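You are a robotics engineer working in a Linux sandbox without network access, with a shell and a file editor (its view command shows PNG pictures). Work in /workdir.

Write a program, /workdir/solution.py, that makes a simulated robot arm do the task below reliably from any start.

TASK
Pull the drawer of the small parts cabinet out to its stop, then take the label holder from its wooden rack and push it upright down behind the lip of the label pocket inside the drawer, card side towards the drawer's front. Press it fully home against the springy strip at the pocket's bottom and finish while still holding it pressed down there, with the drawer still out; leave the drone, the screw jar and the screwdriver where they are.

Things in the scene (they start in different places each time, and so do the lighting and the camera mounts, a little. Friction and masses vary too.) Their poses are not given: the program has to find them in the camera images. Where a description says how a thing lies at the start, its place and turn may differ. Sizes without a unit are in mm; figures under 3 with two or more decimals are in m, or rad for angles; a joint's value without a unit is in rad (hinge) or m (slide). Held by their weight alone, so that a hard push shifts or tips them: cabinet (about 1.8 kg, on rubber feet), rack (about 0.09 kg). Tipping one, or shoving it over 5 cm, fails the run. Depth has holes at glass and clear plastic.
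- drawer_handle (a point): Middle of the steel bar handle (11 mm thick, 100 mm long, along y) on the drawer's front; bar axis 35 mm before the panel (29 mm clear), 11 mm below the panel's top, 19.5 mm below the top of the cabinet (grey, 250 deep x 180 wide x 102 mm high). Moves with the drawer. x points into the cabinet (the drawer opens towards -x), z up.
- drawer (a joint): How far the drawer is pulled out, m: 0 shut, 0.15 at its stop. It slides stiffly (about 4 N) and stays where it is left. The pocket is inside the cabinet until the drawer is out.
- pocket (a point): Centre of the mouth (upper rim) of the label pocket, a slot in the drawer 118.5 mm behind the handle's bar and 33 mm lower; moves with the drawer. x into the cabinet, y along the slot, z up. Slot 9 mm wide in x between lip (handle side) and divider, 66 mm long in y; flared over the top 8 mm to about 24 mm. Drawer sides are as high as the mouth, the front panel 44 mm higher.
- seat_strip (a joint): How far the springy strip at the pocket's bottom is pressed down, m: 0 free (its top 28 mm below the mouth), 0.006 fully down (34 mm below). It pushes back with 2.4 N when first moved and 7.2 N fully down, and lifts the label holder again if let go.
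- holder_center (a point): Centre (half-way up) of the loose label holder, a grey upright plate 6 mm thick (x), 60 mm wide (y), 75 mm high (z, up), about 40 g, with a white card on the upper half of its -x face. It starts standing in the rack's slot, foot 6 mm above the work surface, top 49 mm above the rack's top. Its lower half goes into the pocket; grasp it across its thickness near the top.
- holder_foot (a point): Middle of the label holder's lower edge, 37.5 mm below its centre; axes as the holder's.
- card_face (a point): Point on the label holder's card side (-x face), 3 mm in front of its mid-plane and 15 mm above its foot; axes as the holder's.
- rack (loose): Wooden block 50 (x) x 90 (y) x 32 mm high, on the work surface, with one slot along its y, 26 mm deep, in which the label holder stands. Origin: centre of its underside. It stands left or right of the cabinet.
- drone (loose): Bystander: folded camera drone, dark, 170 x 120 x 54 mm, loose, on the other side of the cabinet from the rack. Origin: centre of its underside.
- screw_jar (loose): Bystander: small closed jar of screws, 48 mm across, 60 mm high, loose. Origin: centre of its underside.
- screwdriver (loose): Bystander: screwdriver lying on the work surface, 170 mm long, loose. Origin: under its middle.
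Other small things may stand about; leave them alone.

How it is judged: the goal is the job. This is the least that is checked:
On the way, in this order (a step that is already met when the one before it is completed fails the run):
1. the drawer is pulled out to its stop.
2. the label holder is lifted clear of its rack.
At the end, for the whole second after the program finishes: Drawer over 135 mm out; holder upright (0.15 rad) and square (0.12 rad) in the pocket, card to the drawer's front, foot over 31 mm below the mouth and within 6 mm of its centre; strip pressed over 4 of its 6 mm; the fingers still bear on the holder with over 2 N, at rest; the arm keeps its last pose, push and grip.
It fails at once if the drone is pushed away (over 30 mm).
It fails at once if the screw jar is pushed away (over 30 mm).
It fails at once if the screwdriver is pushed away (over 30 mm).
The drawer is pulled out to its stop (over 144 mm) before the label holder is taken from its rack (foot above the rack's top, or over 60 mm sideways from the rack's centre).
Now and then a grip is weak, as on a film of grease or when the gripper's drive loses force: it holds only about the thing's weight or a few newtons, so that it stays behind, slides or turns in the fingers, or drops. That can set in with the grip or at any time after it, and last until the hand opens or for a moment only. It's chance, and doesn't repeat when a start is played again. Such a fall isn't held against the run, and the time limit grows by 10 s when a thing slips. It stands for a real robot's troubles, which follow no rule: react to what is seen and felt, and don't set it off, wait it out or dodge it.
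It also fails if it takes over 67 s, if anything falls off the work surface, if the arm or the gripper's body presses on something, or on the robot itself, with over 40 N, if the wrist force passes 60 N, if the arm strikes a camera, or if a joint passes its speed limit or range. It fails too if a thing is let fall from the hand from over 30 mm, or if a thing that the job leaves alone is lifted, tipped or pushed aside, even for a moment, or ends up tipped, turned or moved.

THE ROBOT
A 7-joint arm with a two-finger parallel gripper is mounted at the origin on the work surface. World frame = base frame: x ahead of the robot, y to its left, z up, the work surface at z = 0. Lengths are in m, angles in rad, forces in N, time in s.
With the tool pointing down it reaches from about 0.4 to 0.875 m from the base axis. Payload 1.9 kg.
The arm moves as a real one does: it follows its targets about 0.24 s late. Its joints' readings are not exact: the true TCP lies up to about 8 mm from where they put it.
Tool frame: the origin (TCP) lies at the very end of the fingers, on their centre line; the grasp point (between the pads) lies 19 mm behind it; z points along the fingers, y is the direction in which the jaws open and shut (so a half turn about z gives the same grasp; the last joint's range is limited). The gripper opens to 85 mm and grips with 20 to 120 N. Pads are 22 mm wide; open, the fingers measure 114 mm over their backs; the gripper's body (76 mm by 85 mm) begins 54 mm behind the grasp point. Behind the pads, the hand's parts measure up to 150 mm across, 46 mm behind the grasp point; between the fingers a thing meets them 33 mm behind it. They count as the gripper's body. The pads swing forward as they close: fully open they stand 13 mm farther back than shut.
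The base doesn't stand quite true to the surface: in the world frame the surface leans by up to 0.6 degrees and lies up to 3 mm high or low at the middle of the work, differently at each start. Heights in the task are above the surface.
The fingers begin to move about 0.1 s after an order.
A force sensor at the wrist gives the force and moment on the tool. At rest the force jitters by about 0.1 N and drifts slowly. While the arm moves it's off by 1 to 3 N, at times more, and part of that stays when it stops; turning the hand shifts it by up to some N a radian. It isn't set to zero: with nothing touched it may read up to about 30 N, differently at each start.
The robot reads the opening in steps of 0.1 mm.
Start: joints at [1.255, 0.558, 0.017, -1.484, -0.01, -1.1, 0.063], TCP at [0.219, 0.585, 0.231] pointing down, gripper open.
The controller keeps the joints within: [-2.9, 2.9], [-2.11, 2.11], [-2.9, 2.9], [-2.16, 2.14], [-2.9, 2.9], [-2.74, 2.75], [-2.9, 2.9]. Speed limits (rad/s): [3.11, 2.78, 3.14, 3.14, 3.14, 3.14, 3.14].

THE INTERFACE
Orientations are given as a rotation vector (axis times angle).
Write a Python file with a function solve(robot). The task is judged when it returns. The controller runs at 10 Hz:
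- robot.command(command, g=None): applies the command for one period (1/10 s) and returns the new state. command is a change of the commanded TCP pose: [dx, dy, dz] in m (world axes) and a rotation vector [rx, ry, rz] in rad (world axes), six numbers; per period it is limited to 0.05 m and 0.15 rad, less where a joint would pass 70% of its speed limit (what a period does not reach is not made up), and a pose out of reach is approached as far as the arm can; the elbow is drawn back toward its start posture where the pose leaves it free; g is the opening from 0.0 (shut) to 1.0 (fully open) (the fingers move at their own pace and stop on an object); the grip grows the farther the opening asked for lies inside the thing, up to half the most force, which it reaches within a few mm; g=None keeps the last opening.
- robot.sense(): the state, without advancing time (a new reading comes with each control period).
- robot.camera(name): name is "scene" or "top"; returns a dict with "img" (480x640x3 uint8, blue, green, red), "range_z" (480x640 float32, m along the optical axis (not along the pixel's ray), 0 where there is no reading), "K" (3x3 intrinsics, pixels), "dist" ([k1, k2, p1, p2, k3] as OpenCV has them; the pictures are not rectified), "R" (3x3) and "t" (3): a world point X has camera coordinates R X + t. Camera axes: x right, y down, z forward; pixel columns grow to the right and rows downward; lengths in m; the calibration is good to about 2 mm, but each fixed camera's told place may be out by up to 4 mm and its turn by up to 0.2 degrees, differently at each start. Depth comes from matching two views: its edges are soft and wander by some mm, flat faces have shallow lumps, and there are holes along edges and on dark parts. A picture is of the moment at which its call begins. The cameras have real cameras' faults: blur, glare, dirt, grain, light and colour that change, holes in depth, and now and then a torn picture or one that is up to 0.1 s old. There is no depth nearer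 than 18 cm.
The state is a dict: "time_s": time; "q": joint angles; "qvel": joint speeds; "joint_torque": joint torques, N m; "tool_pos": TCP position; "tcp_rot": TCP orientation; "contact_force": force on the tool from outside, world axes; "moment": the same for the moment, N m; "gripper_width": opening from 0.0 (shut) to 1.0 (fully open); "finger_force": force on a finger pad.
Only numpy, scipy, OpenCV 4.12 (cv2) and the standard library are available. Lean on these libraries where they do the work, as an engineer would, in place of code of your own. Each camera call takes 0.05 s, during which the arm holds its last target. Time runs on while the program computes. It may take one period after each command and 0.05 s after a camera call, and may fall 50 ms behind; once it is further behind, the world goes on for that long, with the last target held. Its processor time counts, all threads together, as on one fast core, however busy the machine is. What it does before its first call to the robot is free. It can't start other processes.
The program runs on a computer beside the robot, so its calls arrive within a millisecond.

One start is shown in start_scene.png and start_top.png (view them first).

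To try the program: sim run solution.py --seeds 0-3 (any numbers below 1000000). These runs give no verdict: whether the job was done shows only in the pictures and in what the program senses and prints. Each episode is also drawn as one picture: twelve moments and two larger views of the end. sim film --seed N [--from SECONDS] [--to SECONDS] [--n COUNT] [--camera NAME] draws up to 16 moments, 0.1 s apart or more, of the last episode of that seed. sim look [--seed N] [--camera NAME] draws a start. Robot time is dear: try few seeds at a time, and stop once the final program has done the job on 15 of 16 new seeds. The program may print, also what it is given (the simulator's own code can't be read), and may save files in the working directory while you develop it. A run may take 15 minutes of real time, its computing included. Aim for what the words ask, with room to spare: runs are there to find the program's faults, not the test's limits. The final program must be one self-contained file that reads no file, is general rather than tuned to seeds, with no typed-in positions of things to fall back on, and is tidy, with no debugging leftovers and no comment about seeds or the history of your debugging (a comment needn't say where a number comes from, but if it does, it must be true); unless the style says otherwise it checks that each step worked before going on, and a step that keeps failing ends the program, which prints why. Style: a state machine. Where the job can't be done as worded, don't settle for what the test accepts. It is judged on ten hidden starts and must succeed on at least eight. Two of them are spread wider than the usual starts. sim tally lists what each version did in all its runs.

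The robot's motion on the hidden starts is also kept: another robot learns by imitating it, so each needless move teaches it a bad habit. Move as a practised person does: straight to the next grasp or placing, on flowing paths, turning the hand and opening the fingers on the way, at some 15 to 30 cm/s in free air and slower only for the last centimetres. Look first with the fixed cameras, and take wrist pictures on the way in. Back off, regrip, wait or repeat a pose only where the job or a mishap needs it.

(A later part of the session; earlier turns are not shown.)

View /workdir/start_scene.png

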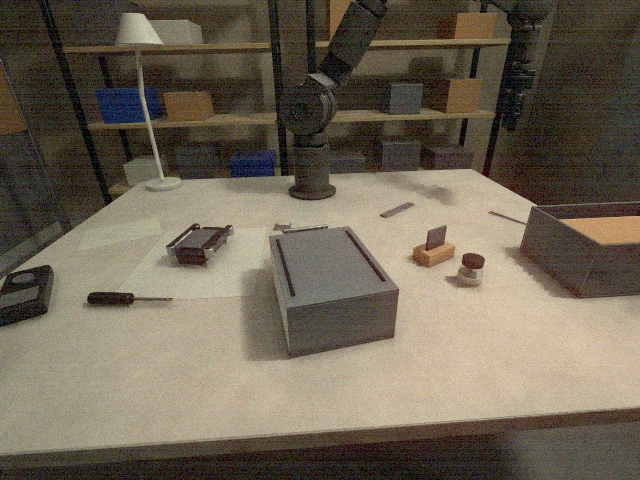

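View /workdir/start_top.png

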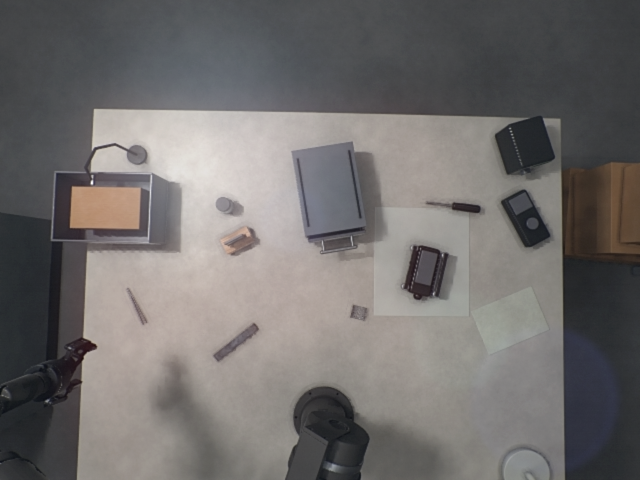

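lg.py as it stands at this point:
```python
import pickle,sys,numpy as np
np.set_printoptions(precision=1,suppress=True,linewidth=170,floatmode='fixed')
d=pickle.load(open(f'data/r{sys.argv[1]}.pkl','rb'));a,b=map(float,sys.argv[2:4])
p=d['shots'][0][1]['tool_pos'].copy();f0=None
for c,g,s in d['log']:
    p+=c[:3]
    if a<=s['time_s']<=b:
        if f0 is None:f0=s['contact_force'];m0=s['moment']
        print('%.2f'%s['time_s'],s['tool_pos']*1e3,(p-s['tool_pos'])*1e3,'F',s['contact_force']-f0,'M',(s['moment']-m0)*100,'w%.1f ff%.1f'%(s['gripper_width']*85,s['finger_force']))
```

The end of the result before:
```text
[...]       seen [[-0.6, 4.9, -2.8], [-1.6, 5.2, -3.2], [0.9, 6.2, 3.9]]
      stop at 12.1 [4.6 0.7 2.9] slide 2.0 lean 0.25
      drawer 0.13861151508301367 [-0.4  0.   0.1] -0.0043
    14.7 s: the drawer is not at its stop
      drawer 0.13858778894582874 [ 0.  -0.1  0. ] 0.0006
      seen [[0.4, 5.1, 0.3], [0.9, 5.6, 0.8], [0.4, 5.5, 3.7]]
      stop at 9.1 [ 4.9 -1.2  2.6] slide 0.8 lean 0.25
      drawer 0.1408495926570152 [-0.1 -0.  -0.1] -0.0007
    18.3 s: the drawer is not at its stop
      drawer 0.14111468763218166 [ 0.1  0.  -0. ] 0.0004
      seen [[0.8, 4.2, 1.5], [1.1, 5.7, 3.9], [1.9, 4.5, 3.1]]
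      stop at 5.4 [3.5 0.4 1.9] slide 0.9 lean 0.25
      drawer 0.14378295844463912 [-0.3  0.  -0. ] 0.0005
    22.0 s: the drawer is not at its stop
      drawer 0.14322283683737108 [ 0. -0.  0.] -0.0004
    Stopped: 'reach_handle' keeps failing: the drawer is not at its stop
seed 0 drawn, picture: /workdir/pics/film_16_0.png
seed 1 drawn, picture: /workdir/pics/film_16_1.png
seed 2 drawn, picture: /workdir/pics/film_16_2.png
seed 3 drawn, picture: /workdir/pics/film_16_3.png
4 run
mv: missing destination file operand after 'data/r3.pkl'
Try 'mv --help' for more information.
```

```bash
cd /workdir; python3 lg.py 0 4.2 9; echo;python3 lg.py 0 15.5 21; echo; python3 lg.py 1 4 8.5; echo; python3 lg.py 1 15.5 21;echo;  python3 lg.py 2 11 13;echo; python3 lg.py 2 15.5 21
```

```bash
cd /workdir; sim film --seed 3 --from 4 --to 8.5 --n 6; rm data/r_*; ls -la data
```

```text
4.22 [555.1 -13.8 132.1] [ -4.9  -3.1 -14.6] F [0.0 0.0 0.0] M [0.0 0.0 0.0] w28.0 ff0.0
4.33 [556.5 -14.7 128.7] [ -7.1  -3.2 -20.1] F [-0.3  0.5  0.0] M [-0.9 -2.2  1.1] w28.0 ff0.0
4.42 [553.9 -16.1 121.2] [ -4.9  -2.6 -21.5] F [-0.7  0.4 -0.4] M [-1.1 -2.3  0.6] w28.0 ff0.0
4.53 [551.8 -17.4 112.4] [ -3.1  -1.7 -21.7] F [ 0.1  0.9 -0.5] M [-1.5 -1.1  0.6] w28.0 ff0.0
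4.62 [550.5 -18.4 103.4] [ -2.0  -0.9 -21.4] F [ 0.3 -0.2 -0.3] M [-1.4 -2.0  0.9] w28.0 ff0.0
4.72 [549.7 -19.0  94.6] [ -1.3  -0.3 -18.3] F [-0.1  0.3 -0.4] M [-2.1 -1.5  0.4] w28.0 ff0.0
4.83 [549.2 -19.5  86.6] [ -0.7   0.1 -12.6] F [ 0.0  0.3 -1.0] M [-2.0 -2.4  1.3] w28.0 ff0.0
4.92 [548.8 -19.6  80.7] [-0.3  0.3 -6.6] F [ 0.0  0.5 -0.4] M [-0.7 -1.1 -0.4] w28.0 ff0.0
5.03 [548.6 -19.7  77.4] [-3.3  0.9 -3.3] F [-0.1  0.2 -0.7] M [-2.1 -2.2 -0.0] w14.7 ff0.0
5.12 [547.8 -19.6  76.0] [-10.5   2.3  -1.8] F [-0.5  0.2 -0.4] M [-0.8 -4.3  0.8] w13.0 ff0.0
5.22 [545.5 -19.8  74.0] [-21.1   4.8   0.4] F [ 6.5 -0.8  4.9] M [  -7.8 -105.8   -0.3] w13.1 ff2.6
5.33 [537.6 -19.1  72.1] [-28.8   7.0   2.5] F [4.9 0.6 2.7] M [  5.2 -96.1   0.7] w13.1 ff2.4
5.42 [527.0 -16.7  71.8] [-33.8   7.4   3.1] F [ 4.0 -5.4  0.6] M [-103.9  -79.6   -1.3] w13.1 ff2.5
5.53 [513.6 -13.5  71.9] [-36.0   7.0   3.2] F [ 4.3 -3.9 -1.8] M [-72.0 -81.0  -0.6] w13.1 ff2.5
5.62 [498.9 -10.3  72.1] [-36.9   6.6   3.3] F [ 4.1 -1.8 -5.8] M [-44.0 -85.2  -0.8] w13.1 ff2.5
5.72 [483.8  -7.3  72.5] [-35.2   6.0   3.1] F [ 5.3 -2.7 -4.6] M [-41.1 -83.2  -1.8] w13.1 ff2.5
5.83 [469.1  -4.4  72.9] [-30.5   4.9   2.8] F [ 4.6 -2.1 -5.2] M [-34.6 -80.6  -1.7] w13.1 ff2.4
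5.92 [455.9  -1.9  73.4] [-23.9   3.6   2.4] F [ 4.8 -1.0 -4.3] M [-26.6 -79.8  -1.3] w13.1 ff2.3
6.03 [445.0   0.0  74.2] [-16.2   2.3   1.7] F [ 3.9  0.9 -4.4] M [  1.0 -77.9  -0.6] w13.1 ff2.2
6.12 [437.3   1.2  75.4] [-9.5  1.3  0.5] F [ 3.7  0.3 -4.8] M [ -5.2 -74.4   0.9] w13.1 ff2.1
6.22 [432.6   2.0  76.1] [-5.7  0.7 -0.2] F [ 3.4 -1.2 -4.9] M [-17.0 -72.3  -0.9] w13.1 ff2.0
6.33 [429.8   2.5  76.4] [-4.0  0.3 -0.5] F [ 3.4 -1.0 -4.8] M [-23.3 -71.0  -0.9] w13.1 ff2.1
6.42 [428.0   2.9  76.4] [-3.1  0.1 -0.5] F [ 3.4 -0.8 -5.1] M [-20.3 -71.3   0.1] w13.1 ff2.0
6.53 [426.6   3.1  76.5] [-2.7  0.1 -0.6] F [ 3.6 -0.8 -4.9] M [-18.0 -74.4   0.3] w13.1 ff2.1
6.62 [425.5   3.3  76.7] [-2.6  0.0 -0.7] F [ 3.6 -0.3 -5.1] M [-14.8 -73.3   0.0] w13.1 ff2.0
6.72 [424.5   3.5  76.8] [-2.6  0.0 -0.8] F [ 4.2 -0.1 -4.9] M [-12.1 -73.0  -0.1] w13.1 ff2.0
6.83 [423.5   3.7  76.8] [-2.5  0.0 -0.8] F [ 4.1 -0.1 -5.1] M [ -9.8 -74.3  -0.9] w13.1 ff2.1
6.92 [423.1   3.8  76.9] [-3.1  0.1 -0.9] F [ 5.5 -0.4 -6.8] M [ -20.9 -105.4   -1.1] w13.1 ff2.9
7.03 [422.0   4.0  76.9] [-3.0  0.1 -0.9] F [ 5.6 -0.8 -6.8] M [ -21.7 -104.2   -1.1] w13.1 ff2.9
7.12 [421.0   4.1  76.9] [-3.0  0.1 -0.9] F [ 5.4 -0.5 -6.5] M [ -19.1 -105.0    0.9] w13.1 ff2.9
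7.22 [420.0   4.3  76.9] [-3.0  0.1 -0.9] F [ 5.7 -0.4 -6.8] M [ -20.1 -104.4   -0.6] w13.1 ff2.9
7.33 [419.0   4.5  77.0] [-3.0  0.1 -0.9] F [ 5.9 -0.7 -6.9] M [ -20.9 -103.6   -0.2] w13.1 ff2.9
7.42 [418.0   4.7  77.0] [-3.0  0.1 -0.9] F [ 5.4 -0.6 -7.1] M [ -20.5 -103.0   -1.0] w13.1 ff2.9
7.53 [417.0   4.9  77.0] [ 1.0 -0.6 -0.9] F [ 5.5 -0.4 -6.7] M [-19.0 -99.3   0.0] w13.1 ff2.8
7.62 [416.4   4.8  77.1] [ 1.6 -0.5 -1.0] F [ 0.1  0.5 -0.6] M [-0.6 -3.1 -0.2] w21.9 ff0.0
7.78 [416.3   4.5  77.2] [ 1.7 -0.2  2.2] F [ 0.2  0.6 -0.5] M [-0.2 -3.4  1.3] w21.9 ff0.0
7.88 [414.8   4.2  77.3] [3.2 0.1 9.8] F [ 0.3  0.6 -0.1] M [-2.8 -3.9  0.8] w22.1 ff0.0
7.97 [412.5   4.4  79.1] [ 5.6  0.3 20.1] F [-0.8  0.1 -1.0] M [-3.3 -1.1  0.7] w22.1 ff0.0
8.07 [414.0   5.5  86.2] [ 5.0  1.9 29.4] F [-0.1  1.0 -1.1] M [-2.4 -4.1  0.3] w22.1 ff0.0
8.18 [416.2   6.7  97.9] [ 6.2 11.3 35.2] F [-0.8  0.5 -0.5] M [-4.9 -3.9  0.6] w22.1 ff0.0
8.28 [418.2  10.7 112.3] [11.1 28.4 32.6] F [-0.1 -0.3 -0.4] M [-6.4 -0.2  0.3] w22.1 ff0.0
8.38 [422.1  20.6 127.1] [15.0 43.0 23.9] F [-1.0 -1.6 -0.0] M [-6.3  0.3  1.4] w22.1 ff0.0
8.47 [428.1  35.6 139.3] [17.2 52.9 14.7] F [-1.4 -0.3  0.6] M [-4.8 -0.9  1.1] w29.9 ff0.0
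8.57 [435.1  53.8 147.8] [18.3 60.0  7.3] F [-0.3 -0.8 -1.3] M [-4.5 -0.1  0.2] w30.0 ff0.0
8.68 [443.3  77.0 154.3] [18.1 61.4 -0.1] F [-0.1 -0.8 -0.8] M [-1.6 -0.7  1.2] w30.0 ff0.0
8.78 [451.8 101.3 158.2] [16.7 58.9 -7.0] F [1.3 0.1 0.1] M [-1.2 -1.0  0.4] w30.0 ff0.0
8.88 [459.7 125.2 158.2] [ 14.7  53.5 -12.1] F [-1.5  0.0 -1.2] M [-0.4  0.3  1.3] w30.0 ff0.0
8.97 [466.9 148.7 154.4] [ 12.3  44.6 -15.3] F [-1.3 -0.7  1.2] M [2.2 0.7 1.9] w30.0 ff0.0

15.57 [536.5 -11.4  87.9] [-0.3 -0.3 -8.6] F [0.0 0.0 0.0] M [0.0 0.0 0.0] w5.6 ff18.8
15.68 [536.4 -11.4  84.6] [-0.3 -0.2 -8.0] F [ 0.7  0.6 -0.4] M [ 1.7 -0.9  0.5] w5.6 ff18.8
15.78 [536.4 -11.4  81.5] [-0.2 -0.2 -5.8] F [ 0.1  0.9 -0.5] M [ 1.1 -0.9  0.5] w5.6 ff18.8
15.88 [536.3 -11.4  79.0] [-0.1 -0.3 -4.2] F [ 0.0  0.7 -0.3] M [ 2.8  0.6 -1.4] w5.6 ff18.8
15.97 [536.3 -11.3  77.4] [-0.1 -0.3 -3.5] F [-0.0  1.0 -0.4] M [ 1.9 -0.6 -0.4] w5.6 ff18.8
16.07 [536.3 -11.3  76.3] [-0.2 -0.3 -3.3] F [ 0.1  0.6 -0.0] M [ 1.2 -0.3  0.4] w5.6 ff18.8
16.18 [536.4 -11.3  75.4] [-0.3 -0.3 -3.2] F [-0.1  0.6 -0.3] M [2.0 0.1 0.7] w5.6 ff18.8
16.27 [536.3 -11.3  74.4] [-0.3 -0.3 -3.2] F [ 0.1  0.5 -0.1] M [ 1.1 -0.2 -0.6] w5.6 ff18.8
16.38 [536.3 -11.3  73.4] [-0.2 -0.3 -3.1] F [-0.4  0.3 -0.2] M [ 0.9 -0.7  0.5] w5.6 ff18.8
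16.48 [536.3 -11.3  72.5] [-0.2 -0.3 -3.1] F [ 0.1  0.7 -0.2] M [ 1.3 -1.4  0.5] w5.6 ff18.8
16.57 [536.3 -11.3  71.6] [-0.2 -0.3 -3.0] F [ 0.0  0.6 -0.3] M [ 1.3 -1.3  0.6] w5.6 ff18.8
16.68 [536.3 -11.3  70.8] [-0.3 -0.3 -3.1] F [-0.5  0.9  2.3] M [ 4.4 10.6  0.7] w5.6 ff18.8
16.77 [536.3 -11.3  69.9] [-0.3 -0.3 -3.2] F [-0.6  0.8  2.2] M [2.8 9.4 0.6] w5.6 ff18.8
16.88 [536.3 -11.3  68.9] [-0.3 -0.3 -3.1] F [-0.1  0.6  2.4] M [ 3.1  8.3 -1.0] w5.6 ff18.8
16.98 [536.2 -11.3  68.0] [-0.3 -0.3 -3.1] F [-0.4  0.4  2.2] M [1.2 7.3 0.7] w5.6 ff18.8
17.07 [536.2 -11.3  67.1] [-0.3 -0.3 -3.0] F [-0.1  0.6  2.6] M [2.8 6.3 0.6] w5.7 ff18.8
17.18 [536.2 -11.2  66.2] [-0.2 -0.3 -3.0] F [-0.3  0.7  2.4] M [2.3 7.3 0.1] w5.7 ff18.8
17.27 [536.2 -11.2  65.3] [-0.2 -0.3 -3.0] F [-0.1  0.5  2.2] M [1.2 5.9 0.0] w5.7 ff18.8
17.38 [536.2 -11.2  64.3] [-0.2 -0.3 -3.0] F [-0.2  0.3  1.9] M [2.4 5.8 1.1] w5.7 ff18.8
17.48 [536.2 -11.2  63.4] [-0.2 -0.3 -3.0] F [-0.2  0.5  1.9] M [0.9 6.2 1.1] w5.7 ff18.8
17.57 [536.2 -11.2  62.6] [-0.2 -0.3 -0.1] F [-0.4  0.5  2.2] M [2.4 2.8 1.6] w5.1 ff63.7
17.68 [536.2 -11.2  62.3] [-0.2 -0.3  3.0] F [-0.6  0.5  2.5] M [4.0 6.2 0.5] w5.1 ff63.9
17.77 [536.2 -11.2  62.3] [-0.2 -0.3  4.1] F [-0.9  1.0  2.6] M [12.6 17.1 -0.1] w5.1 ff64.0
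17.88 [536.1 -11.2  62.4] [-0.1 -0.3  4.0] F [1.6 1.4 2.1] M [ 19.8 -43.0  -0.4] w5.1 ff64.0
17.98 [535.1 -11.3  63.4] [ 0.9 -0.2  3.0] F [-0.4  0.8  0.5] M [-0.2  0.4  0.0] w18.4 ff0.0
18.07 [535.2 -11.3  65.1] [ 0.6 -1.4  2.4] F [0.2 1.0 0.4] M [ 1.3 -0.4 -0.6] w24.0 ff0.0
18.18 [535.2 -11.6  66.4] [ 0.4 -3.6  3.1] F [ 0.1  0.6 -0.2] M [ 1.6 -1.4 -0.3] w24.0 ff0.0
18.27 [535.0 -12.7  67.8] [ 0.5 -3.4  2.5] F [0.0 0.5 0.1] M [ 0.5 -0.7 -0.6] w24.0 ff0.0
18.38 [534.8 -14.2  69.2] [ 0.7 -1.9  1.1] F [0.2 0.7 0.7] M [-0.5  0.0  0.1] w24.0 ff0.0
18.48 [534.7 -15.2  70.2] [ 0.8 -0.9  0.1] F [0.2 0.5 0.3] M [ 0.7 -2.1  0.6] w24.0 ff0.0
18.57 [534.7 -15.6  70.5] [ 0.9 -0.5 -0.2] F [0.0 0.6 0.6] M [ 0.7 -1.4 -0.7] w24.0 ff0.0
18.68 [534.6 -15.7  70.7] [ 0.9 -0.4 -0.4] F [0.1 0.7 0.3] M [0.7 0.1 0.1] w24.0 ff0.0
18.77 [534.6 -15.7  70.7] [ 0.9 -0.3 -0.4] F [-0.0  0.6  0.2] M [ 2.0 -0.3 -0.5] w10.8 ff0.0
18.88 [534.7 -15.7  70.8] [ 0.9 -0.3 -0.5] F [-0.4  0.9  1.9] M [ 6.7 10.9  0.2] w4.9 ff60.1
18.98 [534.7 -15.7  70.8] [ 0.9 -0.3 -1.4] F [-0.6  0.5  0.5] M [ 3.4 12.4  0.6] w4.9 ff60.1
19.07 [534.7 -15.7  70.8] [ 0.8 -0.3 -2.3] F [-0.9  0.5  1.2] M [ 3.9 22.6 -0.6] w4.9 ff60.0
19.18 [534.7 -15.7  70.8] [ 0.8 -0.3 -3.2] F [-1.2  0.7  1.9] M [ 2.2 31.3  0.1] w4.9 ff60.1
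19.27 [534.7 -15.7  70.8] [ 0.8 -0.3 -4.1] F [-1.3  0.5  1.8] M [-1.6 31.0 -0.1] w4.9 ff60.1
19.38 [535.2 -15.7  70.7] [ 0.3 -0.3 -4.9] F [-1.7  0.3  1.4] M [-2.3 35.7  0.9] w4.9 ff60.1
19.48 [536.3 -15.7  70.5] [-0.9 -0.3 -5.6] F [-1.6  0.4  2.1] M [-4.1 36.9 -0.9] w4.9 ff60.1
19.57 [536.6 -15.7  69.1] [-1.1 -0.3 -5.1] F [-1.7  0.6  3.5] M [-1.9 51.3 -0.3] w4.9 ff60.3
19.68 [536.6 -15.7  67.4] [-1.2 -0.3 -4.3] F [-2.8  0.8  4.5] M [ 1.0 63.8 -0.2] w4.9 ff60.5
19.77 [536.7 -15.7  66.2] [-1.4 -0.3 -3.7] F [-3.5  0.6  5.8] M [ 1.1 83.6  0.8] w4.9 ff60.6
19.88 [536.8 -15.7  65.3] [-1.7 -0.3 -3.2] F [-4.5  0.4  6.1] M [  1.8 101.0   1.5] w4.9 ff60.7
19.98 [537.1 -15.7  64.8] [-2.1 -0.3 -3.0] F [-4.2  0.1  6.8] M [-2.0 99.0  0.9] w4.9 ff60.7
20.07 [537.4 -15.8  64.6] [-2.6 -0.2 -3.0] F [-4.0  0.8 11.7] M [ 3.5 99.4  1.3] w4.9 ff61.5
20.18 [537.8 -15.8  64.6] [-3.1 -0.1 -2.9] F [-4.0  0.4 12.7] M [ -0.8 100.2  -0.1] w4.9 ff61.5
20.27 [538.0 -15.9  64.6] [-3.5 -0.1 -2.8] F [-4.1  0.2 12.7] M [ -3.4 101.4   0.8] w4.9 ff61.6
20.38 [538.1 -15.9  64.6] [-3.8 -0.1 -2.8] F [-4.1  0.1 12.9] M [ -4.7 101.1   0.5] w4.9 ff61.6
20.48 [538.2 -15.9  64.6] [-4.1 -0.1 -2.7] F [-4.0  0.1 13.1] M [ -4.9 101.1   1.0] w4.9 ff61.6

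4.13 [544.6  92.3 124.8] [-3.2 -1.8 -6.9] F [0.0 0.0 0.0] M [0.0 0.0 0.0] w28.0 ff0.0
4.28 [544.5  92.0 121.9] [-3.2 -1.5 -5.9] F [-0.2  0.2 -0.0] M [-0.0  0.9  0.0] w28.0 ff0.0
4.43 [542.6  91.3 118.5] [-1.2 -1.9 -6.1] F [-0.2 -0.3  0.2] M [ 0.9 -0.4 -0.4] w28.0 ff0.0
4.53 [542.3  90.8 116.5] [ -0.7  -2.9 -11.1] F [ 0.1 -0.0  0.2] M [ 0.8  0.5 -0.1] w28.0 ff0.0
4.63 [542.5  90.0 113.7] [ -0.8  -3.2 -16.1] F [ 0.6 -0.0  0.5] M [-0.6 -0.3 -0.6] w28.0 ff0.0
4.73 [542.6  88.8 108.3] [ -0.8  -2.8 -18.6] F [0.2 0.0 0.9] M [ 0.4 -0.7  0.5] w28.0 ff0.0
4.83 [542.3  87.7 100.8] [ -0.5  -2.0 -19.0] F [-0.1 -0.0  0.5] M [-0.2  0.3  0.5] w28.0 ff0.0
4.93 [542.1  86.8  92.9] [ -0.3  -1.3 -18.1] F [-0.5 -0.2  0.1] M [-1.5  0.8 -0.1] w28.0 ff0.0
5.03 [542.0  86.2  85.2] [ -0.2  -0.7 -14.9] F [-0.4 -0.3  0.6] M [-1.1 -1.1 -0.4] w28.0 ff0.0
5.13 [541.9  85.9  78.6] [ -0.0  -0.4 -10.1] F [0.4 0.1 0.3] M [-0.1  0.1  1.1] w28.0 ff0.0
5.23 [541.8  85.7  73.9] [ 0.1 -0.3 -5.4] F [ 0.1  0.8 -0.2] M [ 1.0 -0.5  0.9] w28.0 ff0.0
5.33 [541.8  85.7  71.4] [-3.2 -0.8 -2.8] F [-0.3  0.0 -0.1] M [-0.2 -1.7  1.2] w14.7 ff0.0
5.43 [540.7  85.4  69.5] [-10.0  -1.7  -0.9] F [ 0.3 -0.3 -0.0] M [-0.0 -2.6  0.2] w13.0 ff0.0
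5.53 [537.7  84.7  67.2] [-19.7  -3.1   1.6] F [6.0 1.4 4.6] M [ 23.9 -97.2   2.3] w13.0 ff2.5
5.63 [530.7  83.6  67.1] [-28.2  -4.5   1.8] F [5.4 1.5 0.2] M [ 16.4 -86.6   1.1] w13.0 ff2.4
5.73 [519.8  81.5  67.4] [-32.8  -4.9   1.5] F [ 4.2  2.4 -4.2] M [ 25.5 -78.2   2.4] w13.0 ff2.3
5.83 [506.9  78.1  67.8] [-35.5  -3.9   1.3] F [ 4.7  1.6 -3.6] M [ 27.5 -78.9   3.3] w13.0 ff2.3
5.93 [492.9  74.1  68.1] [-36.9  -2.4   1.0] F [ 4.5  0.9 -3.9] M [ 19.1 -79.4   4.8] w13.0 ff2.3
6.03 [478.0  71.4  68.4] [-37.5  -2.2   0.9] F [ 4.5 -0.1 -2.8] M [ 15.0 -78.6   4.6] w13.0 ff2.3
6.13 [462.9  69.4  68.5] [-35.6  -2.3   0.9] F [ 4.8  1.1 -4.2] M [ 13.6 -77.8   3.0] w13.0 ff2.3
6.23 [448.2  68.2  68.5] [-30.7  -2.7   0.9] F [ 3.8  1.2 -1.7] M [  6.1 -77.8   1.5] w13.0 ff2.2
6.33 [435.2  67.6  68.6] [-24.3  -3.1   0.9] F [ 4.3 -0.4 -2.7] M [ -4.6 -84.5  -1.2] w13.0 ff2.3
6.43 [424.1  66.0  69.0] [-16.3  -2.1   0.5] F [ 4.3  1.3 -3.9] M [ 13.7 -71.4   0.3] w13.0 ff2.1
6.53 [416.2  64.8  69.6] [-9.4 -1.0 -0.1] F [ 3.8  0.6 -4.0] M [  7.7 -70.0  -0.5] w13.0 ff2.1
6.63 [411.6  64.4  70.0] [-5.7 -0.7 -0.5] F [ 4.1 -0.2 -3.8] M [  0.1 -72.0   0.2] w13.0 ff2.0
6.73 [408.8  64.2  70.1] [-4.0 -0.7 -0.6] F [ 3.8 -0.6 -3.8] M [ -0.6 -71.8  -0.6] w13.0 ff2.0
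6.83 [407.0  64.1  70.2] [-3.1 -0.8 -0.6] F [ 4.0  0.2 -4.7] M [ -1.1 -72.2  -1.0] w13.0 ff2.0
6.93 [405.6  63.9  70.2] [-2.8 -0.7 -0.7] F [ 3.8  0.2 -3.8] M [  2.2 -73.1   0.1] w13.0 ff2.1
7.03 [404.5  63.7  70.3] [-2.6 -0.7 -0.8] F [ 4.3  0.1 -3.9] M [  4.0 -72.0   1.2] w13.0 ff2.0
7.13 [403.4  63.6  70.4] [-2.6 -0.7 -0.8] F [ 3.8  0.4 -3.6] M [  5.3 -72.5   1.0] w13.0 ff2.0
7.23 [402.4  63.4  70.4] [-2.5 -0.7 -0.9] F [ 3.9  0.0 -4.4] M [  7.0 -71.3  -0.3] w13.0 ff2.0
7.33 [401.4  63.2  70.5] [-2.5 -0.7 -0.9] F [ 3.7  0.4 -3.8] M [  8.7 -71.2   0.6] w13.0 ff2.0
7.43 [400.4  63.1  70.5] [-2.5 -0.7 -0.9] F [ 3.9  0.5 -3.9] M [ 11.1 -71.0   0.5] w13.0 ff2.0
7.53 [399.4  62.9  70.5] [-2.5 -0.7 -0.9] F [ 3.6  0.6 -4.2] M [ 13.4 -71.3  -0.7] w13.0 ff2.0
7.63 [398.4  62.8  70.5] [-2.5 -0.7 -0.9] F [ 3.9  0.8 -4.1] M [ 15.4 -71.0   1.3] w13.0 ff2.0
7.73 [397.4  62.6  70.5] [-2.5 -0.7 -0.9] F [ 3.9  0.8 -3.6] M [ 16.2 -69.8   1.4] w13.0 ff2.0
7.83 [396.5  62.5  70.6] [-2.5 -0.7 -1.0] F [ 3.7  1.0 -3.7] M [ 16.0 -70.0  -0.7] w13.0 ff2.1
7.93 [395.6  62.3  70.7] [ 1.3 -0.1 -1.1] F [ 3.7  0.6 -3.6] M [ 15.6 -66.0   0.3] w13.0 ff2.0
8.03 [395.2  62.0  71.0] [ 1.7  0.2 -1.4] F [ 0.3 -0.2  0.3] M [-0.1 -1.8  1.4] w21.9 ff0.0
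8.18 [395.2  61.9  71.1] [1.8 0.3 2.1] F [ 0.3 -0.1  0.3] M [-0.1 -0.9  2.1] w21.9 ff0.0
8.28 [393.9  61.7  71.3] [ 3.0  0.4 10.2] F [-0.4  0.1  0.5] M [ 0.0 -2.1 -0.2] w22.1 ff0.0
8.38 [391.5  61.6  72.8] [ 5.3 -0.4 21.7] F [-0.8 -0.3  0.1] M [-0.7  2.7  0.1] w22.1 ff0.0
8.48 [392.9  62.3  80.2] [ 3.1 -6.3 31.4] F [ 0.4  0.6 -1.0] M [ 0.4 -1.4  0.7] w22.1 ff0.0

15.58 [517.7  80.4 126.6] [ -2.3   0.2 -10.3] F [0.0 0.0 0.0] M [0.0 0.0 0.0] w4.8 ff64.2
15.68 [517.0  80.5 123.4] [ -2.2   0.3 -13.6] F [ 0.1  0.7 -0.1] M [ 1.5  0.2 -1.6] w4.8 ff64.2
15.78 [516.2  80.8 118.4] [ -1.5   0.1 -14.8] F [ 0.3  0.5 -0.4] M [ 2.1  1.3 -1.7] w4.8 ff64.2
15.88 [515.5  81.0 112.5] [ -0.9  -0.1 -13.0] F [0.1 0.3 0.2] M [ 1.6  0.8 -0.5] w4.8 ff64.2
15.98 [515.0  81.1 106.8] [ -0.4  -0.2 -10.6] F [0.2 0.1 0.3] M [ 1.1  1.7 -1.1] w4.8 ff64.2
16.08 [514.8  81.1 102.2] [-0.2 -0.1 -9.3] F [ 0.1 -0.3 -0.2] M [ 0.2  0.8 -0.7] w4.8 ff64.2
16.18 [514.8  81.1  98.5] [-0.2 -0.2 -8.9] F [-0.3  0.8  0.4] M [ 0.1  1.0 -2.1] w4.8 ff64.2
16.28 [514.9  81.2  95.1] [-0.3 -0.2 -8.8] F [ 0.3  0.7 -0.0] M [ 1.2 -0.1 -1.0] w4.8 ff64.2
16.38 [514.9  81.2  91.8] [-0.3 -0.3 -8.8] F [0.4 0.3 0.4] M [ 1.7 -0.7 -2.9] w4.8 ff64.2
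16.48 [514.8  81.2  88.5] [-0.3 -0.3 -8.7] F [-0.1  0.2 -0.0] M [2.2 0.0 0.0] w4.8 ff64.2
16.58 [514.8  81.2  85.1] [-0.3 -0.3 -8.6] F [0.1 0.3 0.1] M [ 0.9  1.0 -2.0] w4.8 ff64.2
16.68 [514.7  81.2  81.8] [-0.3 -0.3 -8.6] F [0.3 0.3 0.7] M [ 1.1  0.1 -1.9] w4.8 ff64.2
16.78 [514.7  81.3  78.5] [-0.3 -0.3 -8.0] F [0.2 0.4 0.0] M [ 1.3 -0.8 -1.1] w4.8 ff64.2
16.88 [514.6  81.3  75.4] [-0.2 -0.3 -5.8] F [0.4 0.3 0.2] M [ 1.2  0.4 -1.3] w4.8 ff64.2
16.98 [514.5  81.2  72.9] [-0.1 -0.3 -4.2] F [-0.1  0.2  0.7] M [-0.2  0.7 -2.2] w4.8 ff64.2
17.08 [514.6  81.2  71.3] [-0.1 -0.3 -3.5] F [0.2 0.2 0.1] M [ 1.0  0.9 -1.5] w4.8 ff64.2
17.18 [514.6  81.3  70.2] [-0.2 -0.3 -3.3] F [-0.2  1.1  2.7] M [ 2.9 11.6 -2.0] w4.8 ff64.8
17.28 [514.6  81.3  69.4] [-0.2 -0.3 -3.4] F [-0.3  0.6  3.4] M [-0.3 18.7 -3.1] w4.8 ff64.9
17.38 [514.6  81.3  68.4] [-0.2 -0.3 -3.2] F [-0.6  0.8  3.6] M [ 0.6 22.1 -2.5] w4.8 ff65.1
17.48 [514.6  81.3  67.4] [-0.2 -0.3 -3.0] F [-0.5  1.0  4.7] M [ 0.9 23.7 -4.3] w4.8 ff65.2
17.58 [514.6  81.3  66.6] [-0.2 -0.3 -2.7] F [-0.7  1.1  5.4] M [ 2.0 26.1 -3.3] w4.8 ff65.3
17.68 [514.6  81.3  65.8] [-0.2 -0.3 -2.3] F [-1.1  1.2  6.0] M [ 3.7 27.6 -2.5] w4.8 ff65.4
17.78 [514.6  81.3  65.2] [-0.2 -0.3 -2.0] F [-0.9  1.5  6.5] M [ 3.8 28.0 -4.0] w4.8 ff65.4
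17.88 [514.6  81.3  64.8] [-0.2 -0.3 -1.7] F [-0.8  1.5  7.1] M [ 4.9 29.4 -3.0] w4.8 ff65.5
17.98 [514.6  81.3  64.5] [-0.3 -0.4 -1.5] F [-1.2  1.4  7.1] M [ 3.7 30.3 -5.0] w4.8 ff65.5
18.08 [514.6  81.3  64.3] [-0.3 -0.3 -1.4] F [-1.0  1.4  7.3] M [ 4.6 31.3 -3.8] w4.8 ff65.5
18.18 [514.6  81.4  64.1] [-0.3 -0.4 -1.4] F [-1.5  1.8 11.6] M [10.5 41.1 -4.0] w4.8 ff66.2
18.28 [514.7  81.4  64.0] [-0.4 -0.4 -1.2] F [-2.0  2.1 15.9] M [13.8 53.3 -2.8] w4.8 ff66.8
18.38 [514.7  81.4  63.8] [-0.4 -0.3 -0.9] F [-2.5  2.5 20.0] M [19.5 66.4 -2.8] w4.8 ff67.5
18.48 [514.7  81.4  63.7] [-0.6 -0.2 -0.7] F [-2.9  2.6 23.9] M [23.1 72.7 -2.6] w4.8 ff68.1
18.58 [514.8  81.4  63.7] [-0.7 -0.2 -0.4] F [-3.0  2.8 27.5] M [26.1 77.2 -2.0] w4.8 ff68.6

11.03 [ 476.3 -249.6   47.2] [ 0.0 -0.3 -1.4] F [0.0 0.0 0.0] M [0.0 0.0 0.0] w16.7 ff0.0
11.13 [ 476.3 -249.6   46.5] [-0.1 -0.3  0.8] F [0.1 0.3 0.3] M [ 0.4 -0.4  1.6] w14.0 ff0.0
11.23 [ 476.2 -249.5   46.2] [ 0.1 -0.4  2.6] F [-0.1  0.3  0.3] M [ 0.5 -0.3  0.7] w14.0 ff0.0
11.33 [ 476.1 -249.6   46.0] [ 0.2 -0.3  4.3] F [-0.1  0.2  0.3] M [ 0.4 -0.1  0.1] w14.0 ff0.0
11.43 [ 476.4 -249.8   46.6] [-0.1 -0.1  5.1] F [0.1 0.6 0.2] M [-0.2  0.0 -0.1] w14.0 ff0.0
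11.53 [ 476.7 -249.9   49.0] [-0.4 -0.0  4.3] F [ 0.1  0.2 -0.1] M [ 0.8  0.6 -0.3] w14.0 ff0.0
11.63 [ 476.8 -249.9   51.5] [-0.5 -0.0  3.3] F [ 0.1  0.5 -0.6] M [ 0.5 -1.2  0.9] w4.9 ff59.9
11.73 [ 476.9 -249.8   53.5] [-0.5 -0.1  4.3] F [ 0.2  0.4 -0.3] M [0.0 0.3 0.1] w4.9 ff60.0
11.83 [ 476.5 -249.7   55.5] [ 0.1 -0.4  8.5] F [ 0.3 -0.1 -0.2] M [-0.1 -0.8  0.3] w4.9 ff60.0
11.93 [ 475.8 -249.3   58.5] [ 1.0 -0.8 12.2] F [ 0.4  0.2 -0.0] M [-0.4 -3.7 -0.3] w4.9 ff60.0
12.03 [ 474.7 -248.8   63.0] [ 2.3 -1.4 14.3] F [ 0.4  0.0 -0.6] M [-1.3 -3.7  0.9] w4.9 ff60.0
12.13 [ 473.4 -248.3   68.6] [ 3.9 -2.1 15.4] F [ 0.7  0.4 -1.2] M [-1.4 -4.4  0.7] w4.9 ff60.0
12.23 [ 472.7 -248.0   74.8] [ 4.8 -2.5 16.0] F [ 0.9 -0.3 -0.3] M [0.3 2.5 1.1] w4.9 ff60.0
12.33 [ 474.9 -248.9   82.0] [ 2.7 -1.2 17.6] F [ 0.7  0.2 -0.1] M [-0.7 -1.6  0.7] w4.9 ff60.0
12.43 [ 476.1 -249.3   89.6] [ 2.3  1.4 23.5] F [ 0.1  0.4 -0.6] M [-0.1  0.2 -0.3] w4.9 ff60.0
12.53 [ 476.5 -249.5   98.9] [ 4.4  8.8 30.7] F [ 0.2 -0.2 -1.4] M [-1.2 -1.5  0.1] w4.9 ff60.0
12.63 [ 477.1 -248.6  111.3] [ 9.3 24.7 32.8] F [-0.4 -1.4 -0.0] M [-6.4  1.5  0.7] w4.9 ff60.0
12.73 [ 480.5 -240.9  125.6] [13.3 41.8 25.7] F [ 1.0 -0.8  0.2] M [-5.7  2.5  1.6] w4.9 ff60.0
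12.83 [ 486.6 -225.5  138.7] [14.4 52.5 14.9] F [0.4 0.8 0.9] M [-3.7  0.2  0.9] w4.9 ff60.0
12.93 [ 494.5 -205.3  148.2] [12.8 58.7  6.1] F [-0.2  0.1  0.1] M [-0.6  0.4  0.1] w4.9 ff60.0

15.58 [524.6 -56.4  76.7] [-0.2 -0.2 -5.8] F [0.0 0.0 0.0] M [0.0 0.0 0.0] w4.9 ff60.1
15.68 [524.6 -56.4  74.2] [-0.1 -0.3 -4.2] F [0.5 0.0 0.2] M [0.2 0.4 0.9] w4.9 ff60.1
15.78 [524.6 -56.4  72.6] [-0.1 -0.3 -3.5] F [0.1 0.1 0.2] M [-0.6 -1.6  1.1] w4.9 ff60.1
15.88 [524.7 -56.4  71.5] [-0.2 -0.3 -3.3] F [0.2 0.2 0.2] M [-0.4 -0.8  1.3] w4.9 ff60.1
15.98 [524.7 -56.4  70.5] [-0.2 -0.3 -3.2] F [ 0.3 -0.2  0.2] M [0.2 0.6 0.8] w4.9 ff60.1
16.08 [524.7 -56.3  69.6] [-0.2 -0.3 -3.2] F [-0.0  0.1  0.3] M [ 0.0  0.2 -0.2] w4.9 ff60.1
16.18 [524.7 -56.3  68.6] [-0.2 -0.3 -3.1] F [ 0.2 -0.1  0.0] M [-1.3  0.1  1.1] w4.9 ff60.1
16.28 [524.7 -56.3  67.6] [-0.2 -0.3 -3.1] F [0.5 0.0 2.1] M [5.5 4.6 0.4] w4.9 ff60.4
16.38 [524.7 -56.3  66.8] [-0.2 -0.3 -3.2] F [-0.3 -0.0  3.0] M [ 4.7 11.7  0.8] w4.9 ff60.6
16.48 [524.7 -56.3  66.0] [-0.2 -0.3 -3.2] F [-0.2 -0.0  3.6] M [ 4.4 13.8  1.5] w4.9 ff60.7
16.58 [524.7 -56.3  65.0] [-0.2 -0.3 -3.1] F [-0.4  0.2  4.3] M [ 3.8 15.4  1.4] w4.9 ff60.8
16.68 [524.7 -56.3  64.2] [-0.2 -0.3 -2.8] F [-0.7  0.1  4.7] M [ 5.0 15.8  1.0] w4.9 ff60.9
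16.78 [524.7 -56.3  63.4] [-0.3 -0.3 -2.5] F [-0.8 -0.3  5.4] M [ 4.8 16.2  0.3] w4.9 ff61.0
16.88 [524.8 -56.3  62.7] [-0.3 -0.3 -2.3] F [-0.7 -0.3  6.2] M [ 3.8 18.2  1.6] w4.9 ff61.1
16.98 [524.7 -56.3  62.2] [-0.3 -0.3 -1.9] F [-0.6 -0.1  6.3] M [ 4.6 20.0  0.8] w4.9 ff61.2
17.08 [524.8 -56.3  61.8] [-0.3 -0.3 -1.7] F [-0.7  0.2  6.8] M [ 2.9 20.6  0.7] w4.9 ff61.2
17.18 [524.8 -56.3  61.5] [-0.3 -0.3 -1.7] F [-1.3 -0.0 10.6] M [ 8.4 29.0  1.6] w4.9 ff61.9
17.28 [524.8 -56.3  61.5] [-0.3 -0.3 -1.6] F [-1.7  0.2 12.5] M [12.3 41.5  2.9] w4.9 ff62.1
17.38 [524.9 -56.3  61.5] [-0.4 -0.3 -1.5] F [-2.0  0.3 13.6] M [12.2 49.5  2.5] w4.9 ff62.3
17.48 [524.9 -56.3  61.5] [-0.4 -0.3 -1.4] F [-2.1  0.2 13.9] M [11.3 52.7  2.4] w4.9 ff62.4
17.58 [524.9 -56.3  61.4] [-0.5 -0.2 -1.2] F [-2.2  0.0 14.3] M [ 9.1 54.1  2.2] w4.9 ff62.4
```

```text
picture: /workdir/pics/part_0_3.png
total 347240
drwxr-xr-x 2 agent agent     4096 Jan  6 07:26 .
drwxr-xr-x 4 agent agent     4096 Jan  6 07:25 ..
-rw-r--r-- 1 agent agent 36634286 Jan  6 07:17 e1_672.pkl
-rw-r--r-- 1 agent agent 36634286 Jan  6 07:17 e1_727.pkl
-rw-r--r-- 1 agent agent 34541878 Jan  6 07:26 r0.pkl
-rw-r--r-- 1 agent agent 34530372 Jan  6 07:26 r1.pkl
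-rw-r--r-- 1 agent agent 34524272 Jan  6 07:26 r2.pkl
-rw-r--r-- 1 agent agent 40998392 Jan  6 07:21 r3.pkl
-rw-r--r-- 1 agent agent 17207594 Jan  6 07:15 s0.pkl
-rw-r--r-- 1 agent agent 17207594 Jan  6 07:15 s1.pkl
-rw-r--r-- 1 agent agent 17207594 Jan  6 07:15 s2.pkl
-rw-r--r-- 1 agent agent 17207594 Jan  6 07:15 s3.pkl
-rw-r--r-- 1 agent agent 17207594 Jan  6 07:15 s4.pkl
-rw-r--r-- 1 agent agent 17207594 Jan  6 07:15 s5.pkl
-rw-r--r-- 1 agent agent 17207594 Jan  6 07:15 s6.pkl
-rw-r--r-- 1 agent agent 17207594 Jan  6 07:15 s7.pkl
```

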